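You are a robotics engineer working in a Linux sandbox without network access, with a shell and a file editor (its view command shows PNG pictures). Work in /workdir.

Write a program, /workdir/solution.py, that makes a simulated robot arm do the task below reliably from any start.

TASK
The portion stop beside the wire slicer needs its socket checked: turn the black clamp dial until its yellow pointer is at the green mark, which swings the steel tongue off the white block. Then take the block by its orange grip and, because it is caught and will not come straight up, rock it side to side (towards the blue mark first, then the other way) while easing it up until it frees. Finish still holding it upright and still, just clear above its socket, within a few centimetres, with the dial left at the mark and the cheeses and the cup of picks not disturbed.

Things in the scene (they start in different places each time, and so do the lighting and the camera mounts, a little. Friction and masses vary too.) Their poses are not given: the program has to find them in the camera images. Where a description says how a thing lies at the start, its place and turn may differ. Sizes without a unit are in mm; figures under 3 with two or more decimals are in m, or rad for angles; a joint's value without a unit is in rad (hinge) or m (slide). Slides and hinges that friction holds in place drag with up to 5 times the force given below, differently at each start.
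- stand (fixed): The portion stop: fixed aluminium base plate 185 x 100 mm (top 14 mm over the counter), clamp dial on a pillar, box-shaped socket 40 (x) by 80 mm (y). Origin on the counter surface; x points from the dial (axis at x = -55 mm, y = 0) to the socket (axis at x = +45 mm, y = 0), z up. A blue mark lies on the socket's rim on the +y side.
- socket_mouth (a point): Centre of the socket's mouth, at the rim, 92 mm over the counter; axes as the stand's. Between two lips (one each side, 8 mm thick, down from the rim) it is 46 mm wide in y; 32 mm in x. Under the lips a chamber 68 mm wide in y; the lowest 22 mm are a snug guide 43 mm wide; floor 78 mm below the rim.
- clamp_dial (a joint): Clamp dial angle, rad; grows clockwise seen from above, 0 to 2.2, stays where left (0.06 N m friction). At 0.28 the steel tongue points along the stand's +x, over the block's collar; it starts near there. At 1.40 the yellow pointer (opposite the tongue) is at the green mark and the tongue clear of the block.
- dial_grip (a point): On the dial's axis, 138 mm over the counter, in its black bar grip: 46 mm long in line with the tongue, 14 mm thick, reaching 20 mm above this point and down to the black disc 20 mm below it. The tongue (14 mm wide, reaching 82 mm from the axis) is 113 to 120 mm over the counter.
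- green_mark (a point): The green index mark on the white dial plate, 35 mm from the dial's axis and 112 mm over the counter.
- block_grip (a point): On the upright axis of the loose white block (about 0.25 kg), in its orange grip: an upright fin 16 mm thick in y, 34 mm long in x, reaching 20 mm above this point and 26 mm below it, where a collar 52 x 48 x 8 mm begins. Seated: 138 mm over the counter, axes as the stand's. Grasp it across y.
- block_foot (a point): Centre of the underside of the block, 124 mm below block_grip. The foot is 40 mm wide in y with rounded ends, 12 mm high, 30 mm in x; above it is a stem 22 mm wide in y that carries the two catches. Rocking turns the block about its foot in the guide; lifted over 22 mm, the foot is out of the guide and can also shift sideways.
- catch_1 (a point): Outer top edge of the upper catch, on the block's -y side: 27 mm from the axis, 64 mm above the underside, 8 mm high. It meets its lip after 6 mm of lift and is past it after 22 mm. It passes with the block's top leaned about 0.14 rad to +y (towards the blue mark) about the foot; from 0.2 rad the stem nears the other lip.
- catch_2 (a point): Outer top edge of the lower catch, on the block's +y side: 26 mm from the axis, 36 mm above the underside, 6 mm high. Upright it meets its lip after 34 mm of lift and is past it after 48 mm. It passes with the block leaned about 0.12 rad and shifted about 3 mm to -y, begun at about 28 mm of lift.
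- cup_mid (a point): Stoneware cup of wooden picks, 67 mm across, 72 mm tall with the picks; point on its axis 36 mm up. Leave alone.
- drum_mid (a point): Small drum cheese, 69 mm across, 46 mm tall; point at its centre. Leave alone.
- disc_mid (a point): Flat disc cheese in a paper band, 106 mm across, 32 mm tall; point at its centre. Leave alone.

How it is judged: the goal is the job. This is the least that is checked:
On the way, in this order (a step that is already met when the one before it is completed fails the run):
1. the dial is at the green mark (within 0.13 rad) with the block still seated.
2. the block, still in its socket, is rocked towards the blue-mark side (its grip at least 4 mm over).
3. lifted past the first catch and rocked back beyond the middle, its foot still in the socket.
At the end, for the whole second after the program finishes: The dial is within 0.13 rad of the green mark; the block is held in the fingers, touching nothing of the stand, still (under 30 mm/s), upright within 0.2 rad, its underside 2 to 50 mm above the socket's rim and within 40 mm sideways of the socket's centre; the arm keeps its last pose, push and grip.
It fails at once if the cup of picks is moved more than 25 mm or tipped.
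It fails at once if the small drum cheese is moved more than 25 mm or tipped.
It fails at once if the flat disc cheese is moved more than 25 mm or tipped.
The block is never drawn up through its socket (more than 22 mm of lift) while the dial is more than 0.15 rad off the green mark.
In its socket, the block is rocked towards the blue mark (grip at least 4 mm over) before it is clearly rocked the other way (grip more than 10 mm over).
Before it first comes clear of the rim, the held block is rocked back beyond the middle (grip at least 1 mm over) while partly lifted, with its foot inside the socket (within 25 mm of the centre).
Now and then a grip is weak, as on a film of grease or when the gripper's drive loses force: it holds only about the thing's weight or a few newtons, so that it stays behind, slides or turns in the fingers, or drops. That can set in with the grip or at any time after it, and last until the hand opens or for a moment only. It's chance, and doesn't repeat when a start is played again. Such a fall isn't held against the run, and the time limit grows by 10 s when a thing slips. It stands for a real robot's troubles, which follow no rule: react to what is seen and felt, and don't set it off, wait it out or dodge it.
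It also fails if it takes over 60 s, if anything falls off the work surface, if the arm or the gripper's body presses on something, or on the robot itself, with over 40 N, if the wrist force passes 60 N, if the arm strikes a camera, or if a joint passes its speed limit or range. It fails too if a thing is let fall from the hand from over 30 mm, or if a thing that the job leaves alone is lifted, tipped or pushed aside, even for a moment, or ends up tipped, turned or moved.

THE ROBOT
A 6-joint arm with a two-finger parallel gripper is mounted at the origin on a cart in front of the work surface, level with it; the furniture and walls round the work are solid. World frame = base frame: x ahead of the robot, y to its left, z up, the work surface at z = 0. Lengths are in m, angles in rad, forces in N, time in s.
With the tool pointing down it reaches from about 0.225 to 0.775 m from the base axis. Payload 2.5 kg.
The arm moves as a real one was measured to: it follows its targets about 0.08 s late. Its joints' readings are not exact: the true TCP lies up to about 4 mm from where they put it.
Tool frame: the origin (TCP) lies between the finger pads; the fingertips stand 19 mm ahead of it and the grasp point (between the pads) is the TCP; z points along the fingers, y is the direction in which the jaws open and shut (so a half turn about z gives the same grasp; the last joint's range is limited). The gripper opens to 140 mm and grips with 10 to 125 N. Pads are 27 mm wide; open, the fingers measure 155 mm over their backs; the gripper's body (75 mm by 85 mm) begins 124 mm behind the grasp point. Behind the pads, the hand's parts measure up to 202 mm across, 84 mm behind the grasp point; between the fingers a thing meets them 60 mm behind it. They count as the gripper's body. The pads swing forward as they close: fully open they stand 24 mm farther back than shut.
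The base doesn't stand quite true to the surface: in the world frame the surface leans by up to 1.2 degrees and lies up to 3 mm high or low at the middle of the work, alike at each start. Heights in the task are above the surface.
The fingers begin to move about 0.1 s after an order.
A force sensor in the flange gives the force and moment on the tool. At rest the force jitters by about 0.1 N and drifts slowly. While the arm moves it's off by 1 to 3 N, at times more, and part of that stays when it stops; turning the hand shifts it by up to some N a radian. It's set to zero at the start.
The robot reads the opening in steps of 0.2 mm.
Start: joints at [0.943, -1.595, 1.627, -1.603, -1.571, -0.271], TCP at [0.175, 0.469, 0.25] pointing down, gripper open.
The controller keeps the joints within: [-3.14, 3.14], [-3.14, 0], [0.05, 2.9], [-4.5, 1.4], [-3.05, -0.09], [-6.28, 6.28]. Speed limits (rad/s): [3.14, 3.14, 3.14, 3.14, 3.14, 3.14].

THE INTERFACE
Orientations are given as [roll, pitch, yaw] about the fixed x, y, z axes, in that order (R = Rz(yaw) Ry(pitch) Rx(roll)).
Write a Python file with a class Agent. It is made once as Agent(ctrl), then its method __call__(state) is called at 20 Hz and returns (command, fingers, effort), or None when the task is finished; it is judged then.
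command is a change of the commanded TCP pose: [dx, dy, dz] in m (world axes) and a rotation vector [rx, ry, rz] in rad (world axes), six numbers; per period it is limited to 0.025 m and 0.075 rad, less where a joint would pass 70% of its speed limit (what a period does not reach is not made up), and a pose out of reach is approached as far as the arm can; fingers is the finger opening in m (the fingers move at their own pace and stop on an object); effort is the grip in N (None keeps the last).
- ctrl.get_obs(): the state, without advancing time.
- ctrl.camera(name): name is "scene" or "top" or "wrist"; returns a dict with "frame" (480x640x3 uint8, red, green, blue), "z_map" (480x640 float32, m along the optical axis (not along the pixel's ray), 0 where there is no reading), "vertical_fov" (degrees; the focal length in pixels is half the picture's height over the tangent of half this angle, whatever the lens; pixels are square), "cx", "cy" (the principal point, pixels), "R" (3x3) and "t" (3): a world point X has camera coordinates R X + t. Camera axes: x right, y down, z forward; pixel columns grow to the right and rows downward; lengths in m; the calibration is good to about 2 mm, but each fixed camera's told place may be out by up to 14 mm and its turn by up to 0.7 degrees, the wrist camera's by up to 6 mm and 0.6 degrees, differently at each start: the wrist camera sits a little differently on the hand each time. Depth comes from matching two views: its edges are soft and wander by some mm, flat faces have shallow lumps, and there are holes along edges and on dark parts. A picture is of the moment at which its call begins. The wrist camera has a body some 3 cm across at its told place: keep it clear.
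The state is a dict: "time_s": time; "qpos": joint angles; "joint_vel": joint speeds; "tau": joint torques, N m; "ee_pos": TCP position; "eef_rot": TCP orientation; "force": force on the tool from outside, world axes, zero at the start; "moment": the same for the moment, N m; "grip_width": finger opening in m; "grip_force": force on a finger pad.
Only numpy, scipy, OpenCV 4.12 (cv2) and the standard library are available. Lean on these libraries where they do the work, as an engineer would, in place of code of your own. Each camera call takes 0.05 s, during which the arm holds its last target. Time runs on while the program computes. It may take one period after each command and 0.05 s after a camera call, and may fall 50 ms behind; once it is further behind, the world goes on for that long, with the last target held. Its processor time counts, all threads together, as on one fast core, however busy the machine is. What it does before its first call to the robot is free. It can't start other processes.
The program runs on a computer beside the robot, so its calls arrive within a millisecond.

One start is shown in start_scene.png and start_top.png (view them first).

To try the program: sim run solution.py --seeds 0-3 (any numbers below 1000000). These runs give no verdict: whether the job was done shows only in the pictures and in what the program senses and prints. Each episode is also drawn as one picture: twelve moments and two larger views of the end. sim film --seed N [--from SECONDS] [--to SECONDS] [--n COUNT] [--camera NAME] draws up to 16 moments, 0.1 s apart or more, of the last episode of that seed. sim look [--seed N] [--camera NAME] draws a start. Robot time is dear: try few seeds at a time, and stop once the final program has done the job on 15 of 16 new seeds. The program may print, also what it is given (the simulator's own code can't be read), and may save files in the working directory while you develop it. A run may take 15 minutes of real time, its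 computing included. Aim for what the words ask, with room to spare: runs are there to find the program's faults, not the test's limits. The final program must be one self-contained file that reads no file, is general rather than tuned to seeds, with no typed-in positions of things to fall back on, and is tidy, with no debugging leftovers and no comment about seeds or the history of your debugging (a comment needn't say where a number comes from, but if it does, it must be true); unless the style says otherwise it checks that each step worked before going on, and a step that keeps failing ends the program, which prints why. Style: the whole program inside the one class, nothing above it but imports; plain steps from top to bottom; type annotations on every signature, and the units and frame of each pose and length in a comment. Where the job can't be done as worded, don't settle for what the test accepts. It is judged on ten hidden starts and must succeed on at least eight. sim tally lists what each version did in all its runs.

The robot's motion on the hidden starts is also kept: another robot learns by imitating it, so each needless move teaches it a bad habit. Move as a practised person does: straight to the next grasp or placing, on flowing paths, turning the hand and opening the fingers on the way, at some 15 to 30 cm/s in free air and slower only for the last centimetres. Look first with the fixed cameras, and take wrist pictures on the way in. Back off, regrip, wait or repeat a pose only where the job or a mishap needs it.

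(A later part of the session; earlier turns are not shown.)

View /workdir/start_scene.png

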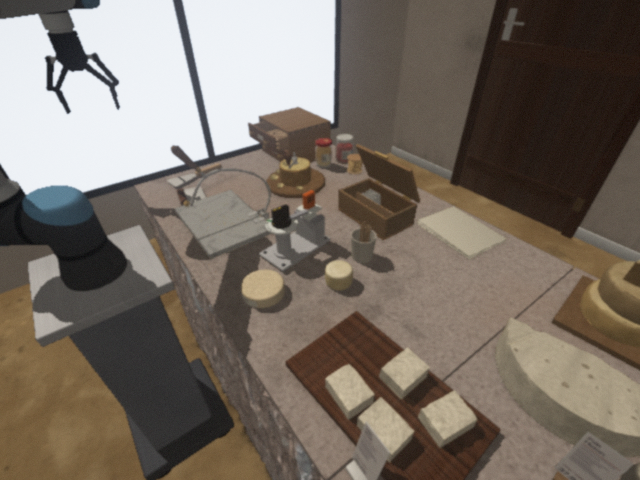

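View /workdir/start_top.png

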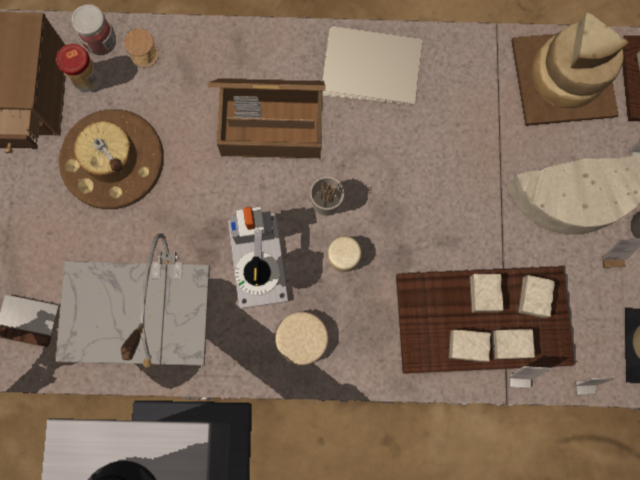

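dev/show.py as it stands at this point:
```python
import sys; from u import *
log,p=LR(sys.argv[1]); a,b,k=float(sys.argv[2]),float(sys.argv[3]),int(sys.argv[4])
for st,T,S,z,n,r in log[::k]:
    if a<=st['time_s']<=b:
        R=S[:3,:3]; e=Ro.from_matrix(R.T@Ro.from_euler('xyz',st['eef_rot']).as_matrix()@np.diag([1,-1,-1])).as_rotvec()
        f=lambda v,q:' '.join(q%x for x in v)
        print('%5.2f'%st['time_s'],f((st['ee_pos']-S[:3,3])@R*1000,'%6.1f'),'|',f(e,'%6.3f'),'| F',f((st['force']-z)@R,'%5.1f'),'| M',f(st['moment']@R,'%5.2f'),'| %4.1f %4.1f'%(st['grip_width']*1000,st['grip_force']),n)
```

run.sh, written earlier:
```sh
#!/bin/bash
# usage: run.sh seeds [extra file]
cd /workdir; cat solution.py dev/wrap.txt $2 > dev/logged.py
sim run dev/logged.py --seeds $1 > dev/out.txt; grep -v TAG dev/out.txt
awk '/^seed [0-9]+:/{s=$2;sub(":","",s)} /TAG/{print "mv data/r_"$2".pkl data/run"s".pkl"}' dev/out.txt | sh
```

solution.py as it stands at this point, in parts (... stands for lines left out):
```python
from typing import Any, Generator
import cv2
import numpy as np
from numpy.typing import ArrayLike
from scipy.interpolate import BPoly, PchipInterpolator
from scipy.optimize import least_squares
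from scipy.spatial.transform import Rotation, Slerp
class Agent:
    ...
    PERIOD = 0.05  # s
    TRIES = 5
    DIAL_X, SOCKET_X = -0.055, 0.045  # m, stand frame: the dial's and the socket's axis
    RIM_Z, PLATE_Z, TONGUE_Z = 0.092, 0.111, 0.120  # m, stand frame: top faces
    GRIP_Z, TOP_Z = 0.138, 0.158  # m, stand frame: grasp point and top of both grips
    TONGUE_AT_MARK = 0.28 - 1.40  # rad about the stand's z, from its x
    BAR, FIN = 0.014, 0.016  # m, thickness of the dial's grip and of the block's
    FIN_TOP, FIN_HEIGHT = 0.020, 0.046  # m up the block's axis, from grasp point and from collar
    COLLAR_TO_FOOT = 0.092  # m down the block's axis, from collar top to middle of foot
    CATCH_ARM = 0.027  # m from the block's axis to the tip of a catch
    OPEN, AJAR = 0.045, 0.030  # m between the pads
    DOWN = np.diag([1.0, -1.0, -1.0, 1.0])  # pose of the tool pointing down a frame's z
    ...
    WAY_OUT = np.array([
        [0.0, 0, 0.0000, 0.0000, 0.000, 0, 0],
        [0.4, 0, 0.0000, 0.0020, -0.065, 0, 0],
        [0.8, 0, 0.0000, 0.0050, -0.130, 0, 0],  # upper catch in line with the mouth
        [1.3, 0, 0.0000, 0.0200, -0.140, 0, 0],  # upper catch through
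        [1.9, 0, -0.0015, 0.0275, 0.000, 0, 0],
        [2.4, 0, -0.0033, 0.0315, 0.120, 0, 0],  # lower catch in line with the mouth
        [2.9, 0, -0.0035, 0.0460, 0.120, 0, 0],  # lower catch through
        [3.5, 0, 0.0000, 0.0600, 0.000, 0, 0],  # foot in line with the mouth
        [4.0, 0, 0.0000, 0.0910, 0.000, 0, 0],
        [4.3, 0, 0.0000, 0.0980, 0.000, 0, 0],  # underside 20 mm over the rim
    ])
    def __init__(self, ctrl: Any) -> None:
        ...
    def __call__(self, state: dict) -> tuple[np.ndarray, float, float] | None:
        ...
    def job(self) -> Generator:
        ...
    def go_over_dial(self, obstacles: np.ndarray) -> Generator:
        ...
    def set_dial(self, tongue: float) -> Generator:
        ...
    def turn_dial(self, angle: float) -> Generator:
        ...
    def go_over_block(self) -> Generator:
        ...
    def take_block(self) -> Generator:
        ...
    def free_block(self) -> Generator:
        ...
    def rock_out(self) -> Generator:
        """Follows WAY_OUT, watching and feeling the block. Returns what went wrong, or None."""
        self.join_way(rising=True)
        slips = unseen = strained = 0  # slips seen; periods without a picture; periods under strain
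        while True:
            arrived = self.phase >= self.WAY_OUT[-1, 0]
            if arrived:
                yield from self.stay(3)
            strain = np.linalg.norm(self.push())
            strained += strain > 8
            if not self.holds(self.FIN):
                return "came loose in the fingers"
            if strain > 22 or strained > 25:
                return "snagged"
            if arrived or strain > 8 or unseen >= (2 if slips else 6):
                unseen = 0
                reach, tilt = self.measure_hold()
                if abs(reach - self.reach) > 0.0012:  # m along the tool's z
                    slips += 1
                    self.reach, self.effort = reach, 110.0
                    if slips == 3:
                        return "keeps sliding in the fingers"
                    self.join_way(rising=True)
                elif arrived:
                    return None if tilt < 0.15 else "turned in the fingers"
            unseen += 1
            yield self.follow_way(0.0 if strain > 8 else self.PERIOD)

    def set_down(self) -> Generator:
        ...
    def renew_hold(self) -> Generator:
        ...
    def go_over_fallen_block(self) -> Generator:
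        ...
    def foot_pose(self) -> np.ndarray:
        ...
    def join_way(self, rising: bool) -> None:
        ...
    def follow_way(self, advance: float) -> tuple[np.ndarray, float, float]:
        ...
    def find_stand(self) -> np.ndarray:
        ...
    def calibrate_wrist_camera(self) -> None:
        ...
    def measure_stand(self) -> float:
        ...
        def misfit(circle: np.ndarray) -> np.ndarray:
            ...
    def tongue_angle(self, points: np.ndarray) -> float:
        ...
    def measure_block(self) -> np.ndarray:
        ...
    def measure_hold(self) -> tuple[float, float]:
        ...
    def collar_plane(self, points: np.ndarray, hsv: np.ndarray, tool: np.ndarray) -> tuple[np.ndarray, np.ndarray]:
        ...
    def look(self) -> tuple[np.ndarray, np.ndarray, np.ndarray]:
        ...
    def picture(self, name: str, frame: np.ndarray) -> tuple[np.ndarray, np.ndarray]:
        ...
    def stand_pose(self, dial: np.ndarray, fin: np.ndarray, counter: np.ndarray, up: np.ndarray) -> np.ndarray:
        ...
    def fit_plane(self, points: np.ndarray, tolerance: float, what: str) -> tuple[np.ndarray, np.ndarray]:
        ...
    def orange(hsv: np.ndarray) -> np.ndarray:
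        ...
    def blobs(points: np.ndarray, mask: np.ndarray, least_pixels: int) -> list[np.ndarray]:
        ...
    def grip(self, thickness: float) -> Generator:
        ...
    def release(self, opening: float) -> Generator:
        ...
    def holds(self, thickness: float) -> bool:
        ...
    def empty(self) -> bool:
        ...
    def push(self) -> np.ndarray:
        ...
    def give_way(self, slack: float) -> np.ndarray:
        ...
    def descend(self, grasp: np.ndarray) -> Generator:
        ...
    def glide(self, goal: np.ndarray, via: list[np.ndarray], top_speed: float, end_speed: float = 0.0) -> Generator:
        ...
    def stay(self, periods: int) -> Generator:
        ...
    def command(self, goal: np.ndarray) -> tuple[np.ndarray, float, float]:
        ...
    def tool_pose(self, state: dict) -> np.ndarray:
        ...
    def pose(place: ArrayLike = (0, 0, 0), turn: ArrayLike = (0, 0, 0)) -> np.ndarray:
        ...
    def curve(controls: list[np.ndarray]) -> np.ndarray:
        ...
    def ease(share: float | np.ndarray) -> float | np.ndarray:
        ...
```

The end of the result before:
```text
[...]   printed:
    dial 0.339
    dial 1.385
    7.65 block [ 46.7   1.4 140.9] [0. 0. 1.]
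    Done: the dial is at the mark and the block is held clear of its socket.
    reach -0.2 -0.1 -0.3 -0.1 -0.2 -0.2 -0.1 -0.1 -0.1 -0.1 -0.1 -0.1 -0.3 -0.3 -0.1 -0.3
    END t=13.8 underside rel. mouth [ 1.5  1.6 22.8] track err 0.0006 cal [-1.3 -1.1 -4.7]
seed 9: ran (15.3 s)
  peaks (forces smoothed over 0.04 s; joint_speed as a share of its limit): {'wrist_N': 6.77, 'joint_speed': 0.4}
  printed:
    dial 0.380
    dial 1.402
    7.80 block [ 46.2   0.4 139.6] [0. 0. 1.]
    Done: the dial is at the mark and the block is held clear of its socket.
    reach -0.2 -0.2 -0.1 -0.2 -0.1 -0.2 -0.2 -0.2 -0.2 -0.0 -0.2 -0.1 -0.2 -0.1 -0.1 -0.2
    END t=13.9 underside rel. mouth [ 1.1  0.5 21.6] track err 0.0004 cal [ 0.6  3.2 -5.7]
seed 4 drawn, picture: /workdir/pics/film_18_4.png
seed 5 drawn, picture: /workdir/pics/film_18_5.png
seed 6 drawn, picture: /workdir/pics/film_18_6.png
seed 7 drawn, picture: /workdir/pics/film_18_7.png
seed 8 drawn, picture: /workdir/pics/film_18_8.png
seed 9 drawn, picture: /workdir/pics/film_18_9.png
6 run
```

```bash
cd /workdir; python3 dev/show.py 5 8.3 11.8 1 | cut -c1-150; python3 dev/show.py 8 4.2 6.6 2 | cut -c1-130
```

View /workdir/pics/film_18_5.png

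```text
 8.30   46.8    0.7  149.6 |  0.000  0.000  0.000 | F   0.4  -0.0  -0.6 | M -0.02 -0.29 -0.14 | 45.1  0.0 take_block/descend/glide ph 0.00 reach 0.0
 8.35   46.8    0.7  145.8 |  0.000  0.000 -0.000 | F   0.7  -0.2  -0.7 | M -0.01 -0.28 -0.14 | 45.1  0.0 take_block/descend/glide ph 0.00 reach 0.0
 8.40   46.8    0.7  142.8 |  0.000  0.000 -0.000 | F   0.6  -0.2  -1.7 | M  0.00 -0.31 -0.16 | 45.1  0.0 take_block/descend/glide ph 0.00 reach 0.0
 8.45   46.8    0.7  140.9 |  0.000  0.000 -0.000 | F   0.5  -0.0  -1.2 | M -0.01 -0.29 -0.14 | 45.1  0.0 take_block/grip/stay ph 0.00 reach 0.0
 8.50   46.8    0.8  139.9 |  0.000  0.001 -0.000 | F   0.3   0.0  -0.9 | M  0.02 -0.29 -0.14 | 45.1  0.0 take_block/grip/stay ph 0.00 reach 0.0
 8.55   46.8    0.8  139.7 |  0.000  0.000 -0.000 | F   0.0   0.0   0.0 | M  0.02 -0.29 -0.14 | 45.1  0.0 take_block/grip ph 0.00 reach 0.0
 8.60   46.9    0.7  139.7 |  0.000  0.000 -0.000 | F  -0.1   0.2   0.0 | M  0.02 -0.29 -0.15 | 35.2  0.0 take_block/grip ph 0.00 reach 0.0
 8.65   46.9    0.7  139.8 |  0.000  0.000 -0.000 | F   0.0   0.1   0.2 | M  0.02 -0.30 -0.15 | 22.8  0.0 take_block/grip ph 0.00 reach 0.0
 8.70   47.0    0.7  139.8 | -0.000 -0.000 -0.000 | F   0.5  -0.0  -0.9 | M  0.04 -0.39 -0.15 | 15.6 18.5 take_block/grip ph 0.00 reach 0.0
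 8.75   47.0    0.7  139.9 | -0.000 -0.000 -0.000 | F   0.3  -0.0   0.4 | M  0.02 -0.34 -0.15 | 14.7 49.6 take_block/grip ph 0.00 reach 0.0
 8.80   47.0    0.7  139.9 | -0.000 -0.000  0.000 | F   0.4   0.0   1.0 | M  0.04 -0.37 -0.15 | 14.7 49.8 free_block/rock_out ph 0.05 reach 118.1
 8.90   47.0    0.8  139.9 | -0.001 -0.000 -0.000 | F   0.3  -0.6   0.7 | M  0.11 -0.40 -0.14 | 14.7 49.6 free_block/rock_out ph 0.10 reach 118.1
 8.95   47.0    1.3  140.0 | -0.006 -0.000 -0.000 | F  -0.2  -0.1   0.2 | M  0.09 -0.44 -0.14 | 14.7 49.6 free_block/rock_out ph 0.15 reach 118.1
 9.00   46.9    2.2  140.1 | -0.013  0.000 -0.000 | F  -0.1  -0.7  -1.2 | M  0.01 -0.39 -0.13 | 14.7 49.5 free_block/rock_out ph 0.20 reach 118.1
 9.05   46.8    3.2  140.2 | -0.021  0.000 -0.000 | F  -0.5  -0.2  -2.2 | M  0.05 -0.29 -0.13 | 14.7 49.3 free_block/rock_out ph 0.25 reach 118.1
 9.10   46.8    4.2  140.3 | -0.029  0.001 -0.000 | F  -1.0  -0.3  -2.6 | M  0.09 -0.29 -0.14 | 14.7 49.3 free_block/rock_out ph 0.30 reach 118.1
 9.15   46.8    5.2  140.5 | -0.037  0.001 -0.000 | F  -0.2   0.1  -1.8 | M  0.16 -0.29 -0.15 | 14.7 49.3 free_block/rock_out ph 0.35 reach 118.1
 9.25   46.8    6.7  140.8 | -0.048  0.001  0.000 | F  -0.1  -0.6  -2.4 | M  0.10 -0.29 -0.14 | 14.7 49.3 free_block/rock_out ph 0.40 reach 118.1
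 9.30   46.8    7.2  141.0 | -0.054  0.001 -0.000 | F  -0.2  -0.7  -2.2 | M  0.11 -0.29 -0.12 | 14.7 49.3 free_block/rock_out ph 0.45 reach 118.1
 9.35   46.8    8.1  141.2 | -0.062  0.001 -0.000 | F   0.3  -0.0  -2.1 | M  0.16 -0.30 -0.13 | 14.7 49.3 free_block/rock_out ph 0.50 reach 118.1
 9.40   46.7    9.1  141.4 | -0.070  0.001 -0.000 | F  -0.1  -0.1  -3.2 | M  0.18 -0.31 -0.12 | 14.7 49.3 free_block/rock_out ph 0.55 reach 118.1
 9.45   46.8   10.2  141.6 | -0.080  0.001 -0.000 | F  -0.6  -0.2  -3.2 | M  0.20 -0.31 -0.12 | 14.7 49.3 free_block/rock_out ph 0.60 reach 118.1
 9.50   46.8   11.3  141.8 | -0.089  0.001 -0.000 | F  -0.3  -0.7  -3.2 | M  0.24 -0.31 -0.10 | 14.7 49.3 free_block/rock_out ph 0.65 reach 118.1
 9.60   46.8   13.2  142.1 | -0.103  0.001  0.000 | F  -0.1  -0.9  -2.6 | M  0.23 -0.29 -0.10 | 14.7 49.2 free_block/rock_out ph 0.70 reach 118.1
 9.65   46.8   13.8  142.3 | -0.110  0.001  0.000 | F   0.3  -0.1  -2.4 | M  0.32 -0.31 -0.11 | 14.7 49.2 free_block/rock_out ph 0.75 reach 118.1
 9.70   46.8   14.7  142.5 | -0.117  0.001  0.000 | F   0.0   0.7  -2.9 | M  0.38 -0.32 -0.12 | 14.9 40.9 free_block/rock_out ph 0.80 reach 118.1
 9.75   46.7   15.5  142.9 | -0.123  0.001  0.000 | F  -0.1   0.4  -3.2 | M  0.45 -0.33 -0.11 | 15.2 36.0 free_block/rock_out ph 0.85 reach 118.1
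 9.80   46.8   16.0  143.3 | -0.127  0.001  0.000 | F   0.0   0.6  -3.1 | M  0.46 -0.33 -0.12 | 15.2 35.2 free_block/rock_out ph 0.90 reach 118.1
 9.85   46.7   16.4  144.0 | -0.130  0.001  0.000 | F  -0.3   0.6  -2.7 | M  0.45 -0.30 -0.11 | 15.2 33.5 free_block/rock_out ph 0.85 reach 120.3
 9.95   46.8   16.6  145.5 | -0.132  0.000  0.000 | F  -0.0   0.5  -3.2 | M  0.40 -0.34 -0.12 | 15.2 31.4 free_block/rock_out ph 0.90 reach 120.3
10.00   46.8   16.7  146.2 | -0.132  0.001  0.000 | F  -0.3   0.3  -3.2 | M  0.40 -0.35 -0.12 | 15.2 30.9 free_block/rock_out ph 0.79 reach 123.2
10.10   46.8   16.7  147.6 | -0.132  0.000  0.000 | F  -0.1   0.8  -3.1 | M  0.37 -0.35 -0.11 | 15.2 29.7 free_block/rock_out ph 0.84 reach 123.2
10.15   46.8   16.8  148.2 | -0.131  0.001  0.000 | F   0.2   0.2  -3.1 | M  0.31 -0.36 -0.12 | 14.9 29.1 free_block/set_down ph 0.61 reach 125.5
10.30   46.8   16.9  149.2 | -0.128  0.001  0.000 | F   0.1   2.7  -4.1 | M  0.72 -0.35 -0.13 | 14.9 34.3 free_block/set_down ph 0.51 reach 125.5
10.35   46.8   15.8  149.3 | -0.115  0.001  0.001 | F  -0.8   2.7  -2.7 | M  0.64 -0.31 -0.12 | 14.9 34.2 free_block/set_down ph 0.37 reach 126.3
10.45   46.8   11.6  149.3 | -0.087  0.001 -0.000 | F  -1.1   2.2  -2.9 | M  0.42 -0.28 -0.13 | 14.9 34.3 free_block/set_down ph 0.27 reach 126.3
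10.50   46.8   10.0  149.2 | -0.071  0.001  0.000 | F  -0.6   2.5  -2.6 | M  0.41 -0.29 -0.14 | 14.9 34.2 free_block/set_down ph 0.17 reach 126.3
10.60   46.8    6.2  149.0 | -0.045  0.001 -0.000 | F  -0.5   0.6  -1.5 | M  0.14 -0.28 -0.12 | 14.9 34.4 free_block/set_down ph 0.07 reach 126.3
10.65   46.9    4.9  148.8 | -0.033  0.000  0.000 | F  -0.6   0.5   0.2 | M -0.04 -0.28 -0.12 | 14.9 34.6 free_block/set_down ph 0.00 reach 126.3
10.75   47.0    2.0  148.5 | -0.013 -0.000 -0.000 | F   0.1   0.1   2.3 | M  0.03 -0.31 -0.12 | 14.9 34.8 free_block/renew_hold/release ph 0.00 reach 
10.80   47.0    1.1  148.4 | -0.005 -0.000 -0.000 | F   0.0  -1.1   3.1 | M -0.07 -0.33 -0.14 | 14.9 34.8 free_block/renew_hold/release ph 0.00 reach 
10.85   47.1    0.6  148.3 | -0.002 -0.001 -0.000 | F  -0.0  -0.0   3.6 | M  0.12 -0.37 -0.14 | 14.9 34.9 free_block/renew_hold/release ph 0.00 reach 
10.90   46.9    0.5  148.1 | -0.001 -0.000 -0.000 | F  -0.7  -0.4   0.2 | M  0.01 -0.25 -0.14 | 24.8  0.0 free_block/renew_hold/release ph 0.00 reach 
10.95   46.9    0.6  148.1 | -0.000 -0.000 -0.000 | F  -0.3  -0.2   0.5 | M  0.01 -0.27 -0.14 | 29.9  0.0 free_block/renew_hold/glide ph 0.00 reach 12
11.00   46.9    0.6  147.9 | -0.000 -0.000 -0.000 | F  -0.4  -0.2   0.9 | M  0.00 -0.27 -0.13 | 29.9  0.0 free_block/renew_hold/glide ph 0.00 reach 12
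11.05   47.0    0.6  146.8 | -0.000 -0.000 -0.000 | F   0.1  -0.1   1.7 | M  0.00 -0.29 -0.14 | 29.9  0.0 free_block/renew_hold/glide ph 0.00 reach 12
11.10   47.0    0.7  144.4 | -0.000 -0.000 -0.000 | F  -0.1   0.1  -0.1 | M  0.00 -0.30 -0.14 | 29.9  0.0 free_block/renew_hold/glide ph 0.00 reach 12
11.15   46.9    0.7  142.0 | -0.000 -0.000 -0.000 | F  -0.1  -0.1  -0.9 | M -0.01 -0.27 -0.14 | 29.9  0.0 free_block/renew_hold/grip/stay ph 0.00 reac
11.20   46.9    0.7  140.4 |  0.000  0.000 -0.000 | F   0.1  -0.3  -0.8 | M -0.02 -0.30 -0.15 | 29.9  0.0 free_block/renew_hold/grip/stay ph 0.00 reac
11.25   46.8    0.8  139.8 |  0.000  0.000 -0.000 | F   0.0   0.0   0.0 | M -0.02 -0.31 -0.14 | 29.9  0.0 free_block/renew_hold/grip ph 0.00 reach 126
11.30   46.9    0.7  139.7 |  0.000  0.000 -0.000 | F  -0.1   0.1   0.3 | M -0.01 -0.30 -0.15 | 20.0  0.0 free_block/renew_hold/grip ph 0.00 reach 126
11.35   46.9    0.7  139.7 | -0.000 -0.000 -0.000 | F   0.1  -0.0   1.9 | M -0.11 -0.29 -0.15 | 15.6 18.4 free_block/renew_hold/grip ph 0.00 reach 126
11.40   47.0    0.6  139.8 | -0.000 -0.000 -0.000 | F  -0.0   0.0  -0.0 | M -0.12 -0.32 -0.15 | 14.7 49.3 free_block/renew_hold/grip ph 0.00 reach 126
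11.45   47.0    0.6  139.8 | -0.000 -0.000 -0.000 | F   0.1  -0.1   0.9 | M -0.10 -0.34 -0.15 | 14.7 49.4 free_block/rock_out ph 0.05 reach 118.0
11.55   47.0    0.7  139.9 | -0.001 -0.000 -0.000 | F   0.3  -0.9   0.9 | M -0.03 -0.35 -0.14 | 14.7 49.4 free_block/rock_out ph 0.10 reach 118.0
11.60   47.0    1.2  139.9 | -0.006 -0.000 -0.000 | F  -0.1   0.6   0.2 | M  0.09 -0.40 -0.14 | 14.7 49.4 free_block/rock_out ph 0.15 reach 118.0
11.65   46.9    2.2  140.0 | -0.013  0.000 -0.000 | F   0.7   0.2  -0.6 | M  0.02 -0.42 -0.13 | 14.7 49.2 free_block/rock_out ph 0.20 reach 118.0
11.70   46.8    3.2  140.1 | -0.021  0.000 -0.000 | F  -0.3   0.5  -1.9 | M  0.06 -0.29 -0.14 | 14.7 49.0 free_block/rock_out ph 0.25 reach 118.0
11.75   46.8    4.2  140.3 | -0.029  0.001 -0.000 | F  -1.2  -0.6  -3.3 | M  0.04 -0.25 -0.10 | 14.7 49.0 free_block/rock_out ph 0.30 reach 118.0
11.80   46.8    5.2  140.5 | -0.037  0.001 -0.000 | F  -1.2  -0.6  -2.8 | M  0.08 -0.25 -0.10 | 14.7 49.0 free_block/rock_out ph 0.35 reach 118.0
 4.25  -55.1    0.1  151.2 |  0.000  0.000 -0.059 | F  -0.9   6.6  -0.4 | M  0.05 -0.01 -0.07 | 45.1  0.0 set_dial/descend/glide p
 4.35  -55.1    0.1  146.8 |  0.000  0.000 -0.059 | F  -1.0   6.9  -0.3 | M  0.04 -0.02 -0.08 | 45.1  0.0 set_dial/grip/stay ph 0.
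 4.45  -55.0    0.1  146.0 |  0.000  0.000 -0.059 | F   0.2  -0.1   0.3 | M  0.05 -0.00 -0.07 | 35.2  0.0 set_dial/grip ph 0.00 re
 4.55  -54.9    0.6  145.9 |  0.002 -0.000 -0.059 | F  -3.5  13.2  13.2 | M  3.97  1.23  0.16 | 13.6 17.9 set_dial/grip ph 0.00 re
 4.65  -54.9    0.8  146.2 |  0.001 -0.000 -0.059 | F  -1.5   6.3   7.7 | M  2.13  0.28  0.12 | 12.4 54.8 set_dial/turn_dial ph 0.
 4.75  -54.9    0.9  146.2 |  0.000 -0.000 -0.063 | F   0.1   4.2   5.2 | M  1.34 -0.08  0.23 | 12.4 54.6 set_dial/turn_dial ph 0.
 4.85  -54.9    0.9  146.2 |  0.000 -0.000 -0.092 | F   0.6   4.2   5.5 | M  1.32 -0.12  0.23 | 12.4 54.5 set_dial/turn_dial ph 0.
 4.95  -54.9    1.0  146.2 |  0.000 -0.000 -0.150 | F   0.1   5.3   5.6 | M  1.46 -0.07  0.24 | 12.4 54.6 set_dial/turn_dial ph 0.
 5.05  -54.9    1.0  146.2 |  0.000 -0.000 -0.231 | F  -0.1   5.2   5.9 | M  1.52 -0.08  0.24 | 12.4 54.6 set_dial/turn_dial ph 0.
 5.15  -54.9    1.1  146.2 |  0.000 -0.000 -0.332 | F   1.3   4.8   5.6 | M  1.53 -0.11  0.24 | 12.4 54.7 set_dial/turn_dial ph 0.
 5.25  -54.9    1.2  146.2 |  0.001 -0.000 -0.445 | F   2.1   6.7   5.1 | M  1.55 -0.16  0.24 | 12.4 54.7 set_dial/turn_dial ph 0.
 5.35  -54.9    1.3  146.2 |  0.001 -0.000 -0.565 | F   1.3   6.3   4.6 | M  1.38 -0.18  0.25 | 12.4 54.6 set_dial/turn_dial ph 0.
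 5.45  -54.8    1.4  146.2 |  0.000 -0.000 -0.686 | F   3.4   6.5   4.7 | M  1.22 -0.25  0.26 | 12.4 54.6 set_dial/turn_dial ph 0.
 5.55  -54.7    1.5  146.2 |  0.000 -0.000 -0.803 | F   3.9   6.2   3.9 | M  1.01 -0.28  0.25 | 12.4 54.5 set_dial/turn_dial ph 0.
 5.65  -54.7    1.6  146.2 |  0.000 -0.000 -0.909 | F   3.7   5.1   3.4 | M  0.75 -0.24  0.27 | 12.4 54.5 set_dial/turn_dial ph 0.
 5.75  -54.6    1.7  146.2 |  0.000 -0.000 -0.999 | F   4.4   4.6   2.8 | M  0.56 -0.18  0.27 | 12.4 54.4 set_dial/turn_dial ph 0.
 5.85  -54.5    1.8  146.2 |  0.000 -0.000 -1.067 | F   4.8   3.9   3.3 | M  0.36 -0.09  0.27 | 12.4 54.4 set_dial/turn_dial ph 0.
 5.95  -54.5    1.8  146.2 | -0.000 -0.000 -1.107 | F   4.9   3.5   3.2 | M  0.16  0.11  0.26 | 12.4 54.4 set_dial/turn_dial/stay 
 6.05  -54.5    1.8  146.2 | -0.000 -0.000 -1.118 | F   3.9   2.7   2.9 | M  0.07  0.19  0.27 | 12.4 54.4 set_dial/release ph 0.00
 6.15  -54.5    2.0  146.0 |  0.000  0.000 -1.120 | F   4.6   3.6   0.2 | M  0.05 -0.03 -0.02 | 22.3  0.0 set_dial/release ph 0.00
 6.30  -54.5    2.0  146.1 |  0.000  0.000 -1.120 | F   4.7   3.7   0.1 | M  0.06 -0.01 -0.03 | 45.1  0.0 go_over_block/glide ph 0
 6.40  -54.5    2.1  148.7 |  0.000  0.001 -1.118 | F   4.7   3.7  -1.0 | M  0.05  0.01 -0.03 | 45.1  0.0 go_over_block/glide ph 0
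 6.50  -53.5    2.1  155.7 |  0.000  0.001 -1.101 | F   4.5   3.4  -0.6 | M  0.04  0.04 -0.04 | 45.1  0.0 go_over_block/glide ph 0
 6.60  -50.0    1.9  166.1 |  0.000  0.000 -1.049 | F   4.1   4.0   0.0 | M  0.04  0.02 -0.04 | 45.1  0.0 go_over_block/glide ph 0
```

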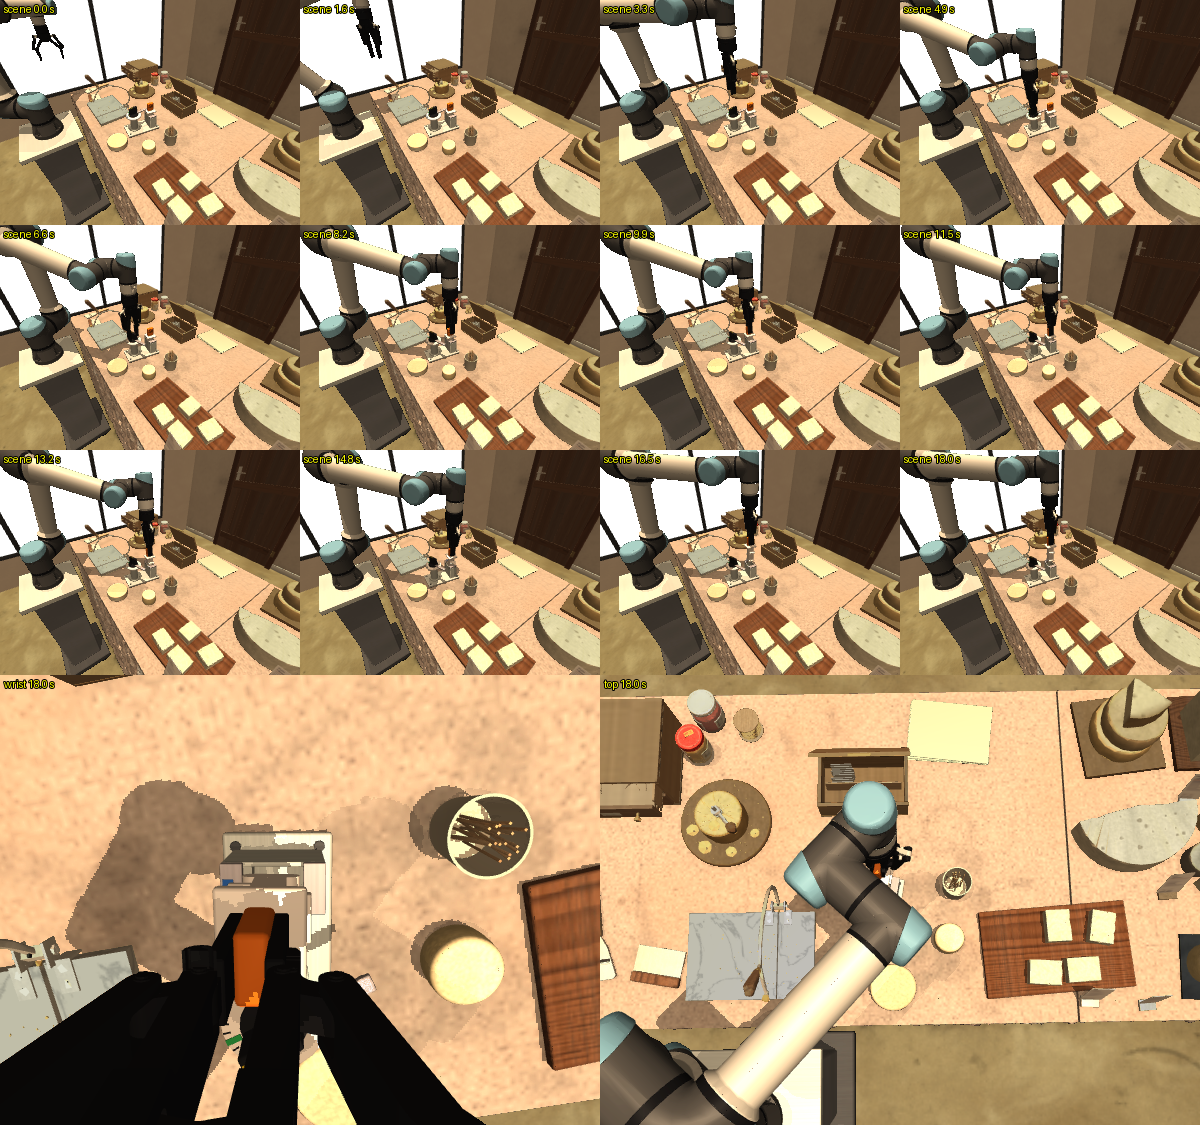

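```bash
cd /workdir; python3 - <<'E'
s=open('solution.py').read()
s=s.replace("""            if arrived or strain > 8 or unseen >= (2 if slips else 6):
""","""            wary = slips > 0 or self.state["grip_force"] < 0.85 * self.effort
            if arrived or strain > 8 or unseen >= (2 if wary else 8):
""")
open('solution.py','w').write(s)
E
cat > dev/fault.txt <<'E'


_Logged = Agent
class Agent(_Logged):
    _n = 0; _k = 0
    def __call__(s, st):
        if 0 < s._n <= STEPS + 4 and MODE == 'slide':
            st = dict(st); st['grip_force'] = 30.0
        if 0 < s._n <= 2 and MODE == 'loose':
            st = dict(st); st['grip_force'] = 5.0
        return super().__call__(st)
    def _fault(s, st, r, names):
        s._k += 'turn_dial' in names
        if s._n or (s._k > 12 if MODE == 'dial' else s.phase >= AT):
            s._n += 1
            if s._n == 1: print('FAULT', MODE, st['time_s'])
            if s._n <= STEPS and MODE != 'loose': return r[0], (.022 if MODE == 'dial' else .0175), r[2]
        return r
E
f(){ (cat dev/fault.txt; echo "MODE,AT,STEPS='$2',$3,$4") > dev/f.txt; dev/run.sh $1 dev/f.txt; }
f 10 slide 3.7 8; f 11 slide 4.1 8; f 12 loose 4.2 0; f 13 slide 2.7 8; f 14 dial 0 6
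```

```text
seed 10: ran (15.8 s)
  peaks (forces smoothed over 0.04 s; joint_speed as a share of its limit): {'wrist_N': 15.75, 'joint_speed': 0.42}
  printed:
    dial 0.454
    dial 1.385
    7.40 block [ 4.720e+01 -1.000e-01  1.404e+02] [0. 0. 1.]
    FAULT slide 12.45
    The block keeps sliding in the fingers; taking it again.
    13.65 block [ 49.9 -42.9 167.4] [ 0.01 -0.46  0.89]
    Stopped: the block has fallen over.
    reach 0.3 0.2 0.3 0.2 0.3 0.2 0.2 0.2 0.1 0.2 0.2 26.6 33.6 36.7 38.2 39.3
    END t=14.4 underside rel. mouth [  4.   11.8 -29.7] track err 0.0008 cal [-3.1 -3.1 -1.6]
seed 10 drawn, picture: /workdir/pics/film_19_10.png
1 run
seed 11: stopped at 19.05 s: the program stopped with an error, or used up its computing time (19.05 s)
  peaks (forces smoothed over 0.04 s; joint_speed as a share of its limit): {'wrist_N': 16.88, 'joint_speed': 0.42}
  printed:
    Traceback (most recent call last):
      File "/workdir/dev/logged.py", line 557, in __call__
        return super().__call__(st)
               ~~~~~~~~~~~~~~~~^^^^
      File "/workdir/dev/logged.py", line 534, in __call__
        s.ctrl.put(0, (st, s.target.copy(), s.stand.copy(), s.force_zero.copy(), '/'.join(names[1:]) + ' ph %.2f reach %.1f' % (s.phase, s.reach * 1e3), r))
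        ~~~~~~~~~~^^^^^^^^^^^^^^^^^^^^^^^^^^^^^^^^^^^^^^^^^^^^^^^^^^^^^^^^^^^^^^^^^^^^^^^^^^^^^^^^^^^^^^^^^^^^^^^^^^^^^^^^^^^^^^^^^^^^^^^^^^^^^^^^^^^^^^^^^^
      File "/workdir/dev/logged.py", line 517, in put
        def put(s, k, x): _pk.dump((k, x), s.f); s.f.flush()
                                                 ~~~~~~~~~^^
    OSError: [Errno 27] File too large
    dial 0.298
    dial 1.382
    7.70 block [ 47.    1.4 140.2] [0. 0. 1.]
    FAULT slide 13.25
    The block keeps sliding in the fingers; taking it again.
    14.45 block [ 49.9  37.4 147.8] [0.   0.44 0.9 ]
    15.35 block [ 47.7  36.7 149.9] [-0.    0.46  0.89]
    Traceback (most recent call last):
      File "/workdir/dev/logged.py", line 528, in __call__
        r = super().__call__(st)
      File "/workdir/dev/logged.py", line 71, in __call__
        return next(self.steps, None)
      File "/workdir/dev/logged.py", line 86, in job
        yield from self.free_block()
      File "/workdir/dev/logged.py", line 151, in free_block
        trouble = yield from self.rock_out()
                  ^^^^^^^^^^^^^^^^^^^^^^^^^^
      File "/workdir/dev/logged.py", line 181, in rock_out
        reach, tilt = self.measure_hold()
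                      ~~~~~~~~~~~~~~~~~^^
      File "/workdir/dev/logged.py", line 546, in measure_hold
        r = super().measure_hold(); s._h.append('%.1f' % (r[0] * 1e3 - 118)); return r
      File "/workdir/dev/logged.py", line 342, in measure_hold
        points, hsv, tool = self.look()
                            ~~~~~~~~~^^
      File "/workdir/dev/logged.py", line 356, in look
        points, hsv = self.picture("wrist", self.pose(tool[:3, :3] @ self.camera_error) @ self.stand)
                      ~~~~~~~~~~~~^^^^^^^^^^^^^^^^^^^^^^^^^^^^^^^^^^^^^^^^^^^^^^^^^^^^^^^^^^^^^^^^^^^
      File "/workdir/dev/logged.py", line 361, in picture
        shot = self.ctrl.camera(name)
      File "/workdir/dev/logged.py", line 522, in camera
        s.put(1, (n, st, r)); return r
        ~~~~~^^^^^^^^^^^^^^^
      File "/workdir/dev/logged.py", line 517, in put
        def put(s, k, x): _pk.dump((k, x), s.f); s.f.flush()
                          ~~~~~~~~^^^^^^^^^^^^^
    OSError: [Errno 27] File too large
    
    Exception ignored in: <_io.BufferedWriter name='/workdir/data/r_341533.pkl'>
    OSError: [Errno 27] File too large
seed 11 drawn, picture: /workdir/pics/film_20_11.png
1 run
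seed 12: stopped at 15.80 s: the program stopped with an error, or used up its computing time (15.8 s)
  peaks (forces smoothed over 0.04 s; joint_speed as a share of its limit): {'wrist_N': 4.86, 'joint_speed': 0.41}
  printed:
    Traceback (most recent call last):
      File "/workdir/dev/logged.py", line 557, in __call__
        return super().__call__(st)
               ~~~~~~~~~~~~~~~~^^^^
      File "/workdir/dev/logged.py", line 534, in __call__
        s.ctrl.put(0, (st, s.target.copy(), s.stand.copy(), s.force_zero.copy(), '/'.join(names[1:]) + ' ph %.2f reach %.1f' % (s.phase, s.reach * 1e3), r))
        ~~~~~~~~~~^^^^^^^^^^^^^^^^^^^^^^^^^^^^^^^^^^^^^^^^^^^^^^^^^^^^^^^^^^^^^^^^^^^^^^^^^^^^^^^^^^^^^^^^^^^^^^^^^^^^^^^^^^^^^^^^^^^^^^^^^^^^^^^^^^^^^^^^^^
      File "/workdir/dev/logged.py", line 517, in put
        def put(s, k, x): _pk.dump((k, x), s.f); s.f.flush()
                                                 ~~~~~~~~~^^
    OSError: [Errno 27] File too large
    dial 0.139
    dial 1.387
    7.80 block [4.690e+01 1.000e-01 1.406e+02] [0. 0. 1.]
    FAULT loose 13.45
    Traceback (most recent call last):
      File "/workdir/dev/logged.py", line 528, in __call__
        r = super().__call__(st)
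      File "/workdir/dev/logged.py", line 71, in __call__
        return next(self.steps, None)
      File "/workdir/dev/logged.py", line 86, in job
        yield from self.free_block()
      File "/workdir/dev/logged.py", line 154, in free_block
        yield from self.set_down()
      File "/workdir/dev/logged.py", line 200, in set_down
        reach = self.measure_hold()[0]
                ~~~~~~~~~~~~~~~~~^^
      File "/workdir/dev/logged.py", line 546, in measure_hold
        r = super().measure_hold(); s._h.append('%.1f' % (r[0] * 1e3 - 118)); return r
      File "/workdir/dev/logged.py", line 342, in measure_hold
        points, hsv, tool = self.look()
                            ~~~~~~~~~^^
      File "/workdir/dev/logged.py", line 356, in look
        points, hsv = self.picture("wrist", self.pose(tool[:3, :3] @ self.camera_error) @ self.stand)
                      ~~~~~~~~~~~~^^^^^^^^^^^^^^^^^^^^^^^^^^^^^^^^^^^^^^^^^^^^^^^^^^^^^^^^^^^^^^^^^^^
      File "/workdir/dev/logged.py", line 361, in picture
        shot = self.ctrl.camera(name)
      File "/workdir/dev/logged.py", line 522, in camera
        s.put(1, (n, st, r)); return r
        ~~~~~^^^^^^^^^^^^^^^
      File "/workdir/dev/logged.py", line 517, in put
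        def put(s, k, x): _pk.dump((k, x), s.f); s.f.flush()
                          ~~~~~~~~^^^^^^^^^^^^^
    OSError: [Errno 27] File too large
    
    Exception ignored in: <_io.BufferedWriter name='/workdir/data/r_348532.pkl'>
    OSError: [Errno 27] File too large
seed 12 drawn, picture: /workdir/pics/film_21_12.png
1 run
seed 13: stopped at 17.05 s: the program stopped with an error, or used up its computing time (17.05 s)
  peaks (forces smoothed over 0.04 s; joint_speed as a share of its limit): {'wrist_N': 13.88, 'joint_speed': 0.42}
  printed:
    Traceback (most recent call last):
      File "/workdir/dev/logged.py", line 557, in __call__
        return super().__call__(st)
               ~~~~~~~~~~~~~~~~^^^^
      File "/workdir/dev/logged.py", line 534, in __call__
        s.ctrl.put(0, (st, s.target.copy(), s.stand.copy(), s.force_zero.copy(), '/'.join(names[1:]) + ' ph %.2f reach %.1f' % (s.phase, s.reach * 1e3), r))
        ~~~~~~~~~~^^^^^^^^^^^^^^^^^^^^^^^^^^^^^^^^^^^^^^^^^^^^^^^^^^^^^^^^^^^^^^^^^^^^^^^^^^^^^^^^^^^^^^^^^^^^^^^^^^^^^^^^^^^^^^^^^^^^^^^^^^^^^^^^^^^^^^^^^^
      File "/workdir/dev/logged.py", line 517, in put
        def put(s, k, x): _pk.dump((k, x), s.f); s.f.flush()
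                                                 ~~~~~~~~~^^
    OSError: [Errno 27] File too large
    dial 0.270
    dial 1.407
    7.65 block [ 46.3   0.9 139.8] [0. 0. 1.]
    FAULT slide 11.55
    The block keeps sliding in the fingers; taking it again.
    Traceback (most recent call last):
      File "/workdir/dev/logged.py", line 528, in __call__
        r = super().__call__(st)
      File "/workdir/dev/logged.py", line 71, in __call__
        return next(self.steps, None)
      File "/workdir/dev/logged.py", line 86, in job
        yield from self.free_block()
      File "/workdir/dev/logged.py", line 151, in free_block
        trouble = yield from self.rock_out()
                  ^^^^^^^^^^^^^^^^^^^^^^^^^^
      File "/workdir/dev/logged.py", line 181, in rock_out
        reach, tilt = self.measure_hold()
                      ~~~~~~~~~~~~~~~~~^^
      File "/workdir/dev/logged.py", line 546, in measure_hold
        r = super().measure_hold(); s._h.append('%.1f' % (r[0] * 1e3 - 118)); return r
      File "/workdir/dev/logged.py", line 342, in measure_hold
        points, hsv, tool = self.look()
                            ~~~~~~~~~^^
      File "/workdir/dev/logged.py", line 356, in look
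        points, hsv = self.picture("wrist", self.pose(tool[:3, :3] @ self.camera_error) @ self.stand)
                      ~~~~~~~~~~~~^^^^^^^^^^^^^^^^^^^^^^^^^^^^^^^^^^^^^^^^^^^^^^^^^^^^^^^^^^^^^^^^^^^
      File "/workdir/dev/logged.py", line 361, in picture
        shot = self.ctrl.camera(name)
      File "/workdir/dev/logged.py", line 522, in camera
        s.put(1, (n, st, r)); return r
        ~~~~~^^^^^^^^^^^^^^^
      File "/workdir/dev/logged.py", line 517, in put
        def put(s, k, x): _pk.dump((k, x), s.f); s.f.flush()
                          ~~~~~~~~^^^^^^^^^^^^^
    OSError: [Errno 27] File too large
    
    Exception ignored in: <_io.BufferedWriter name='/workdir/data/r_313571.pkl'>
    OSError: [Errno 27] File too large
seed 13 drawn, picture: /workdir/pics/film_22_13.png
1 run
seed 14: ran (16.6 s)
  peaks (forces smoothed over 0.04 s; joint_speed as a share of its limit): {'wrist_N': 5.29, 'joint_speed': 0.4}
  printed:
    dial 0.193
    FAULT dial 5.4
    dial 0.697
    The dial is not at the mark; taking it again.
    dial 1.387
    9.30 block [ 47.   -0.6 140.8] [0. 0. 1.]
    Done: the dial is at the mark and the block is held clear of its socket.
    reach -0.1 -0.2 -0.0 -0.2 -0.3 -0.1 -0.2 -0.3 -0.3 -0.1 -0.1 -0.2
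    END t=15.2 underside rel. mouth [ 1.9 -0.4 22.6] track err 0.0005 cal [-2.2  2.  -4.8]
seed 14 drawn, picture: /workdir/pics/film_23_14.png
1 run
```

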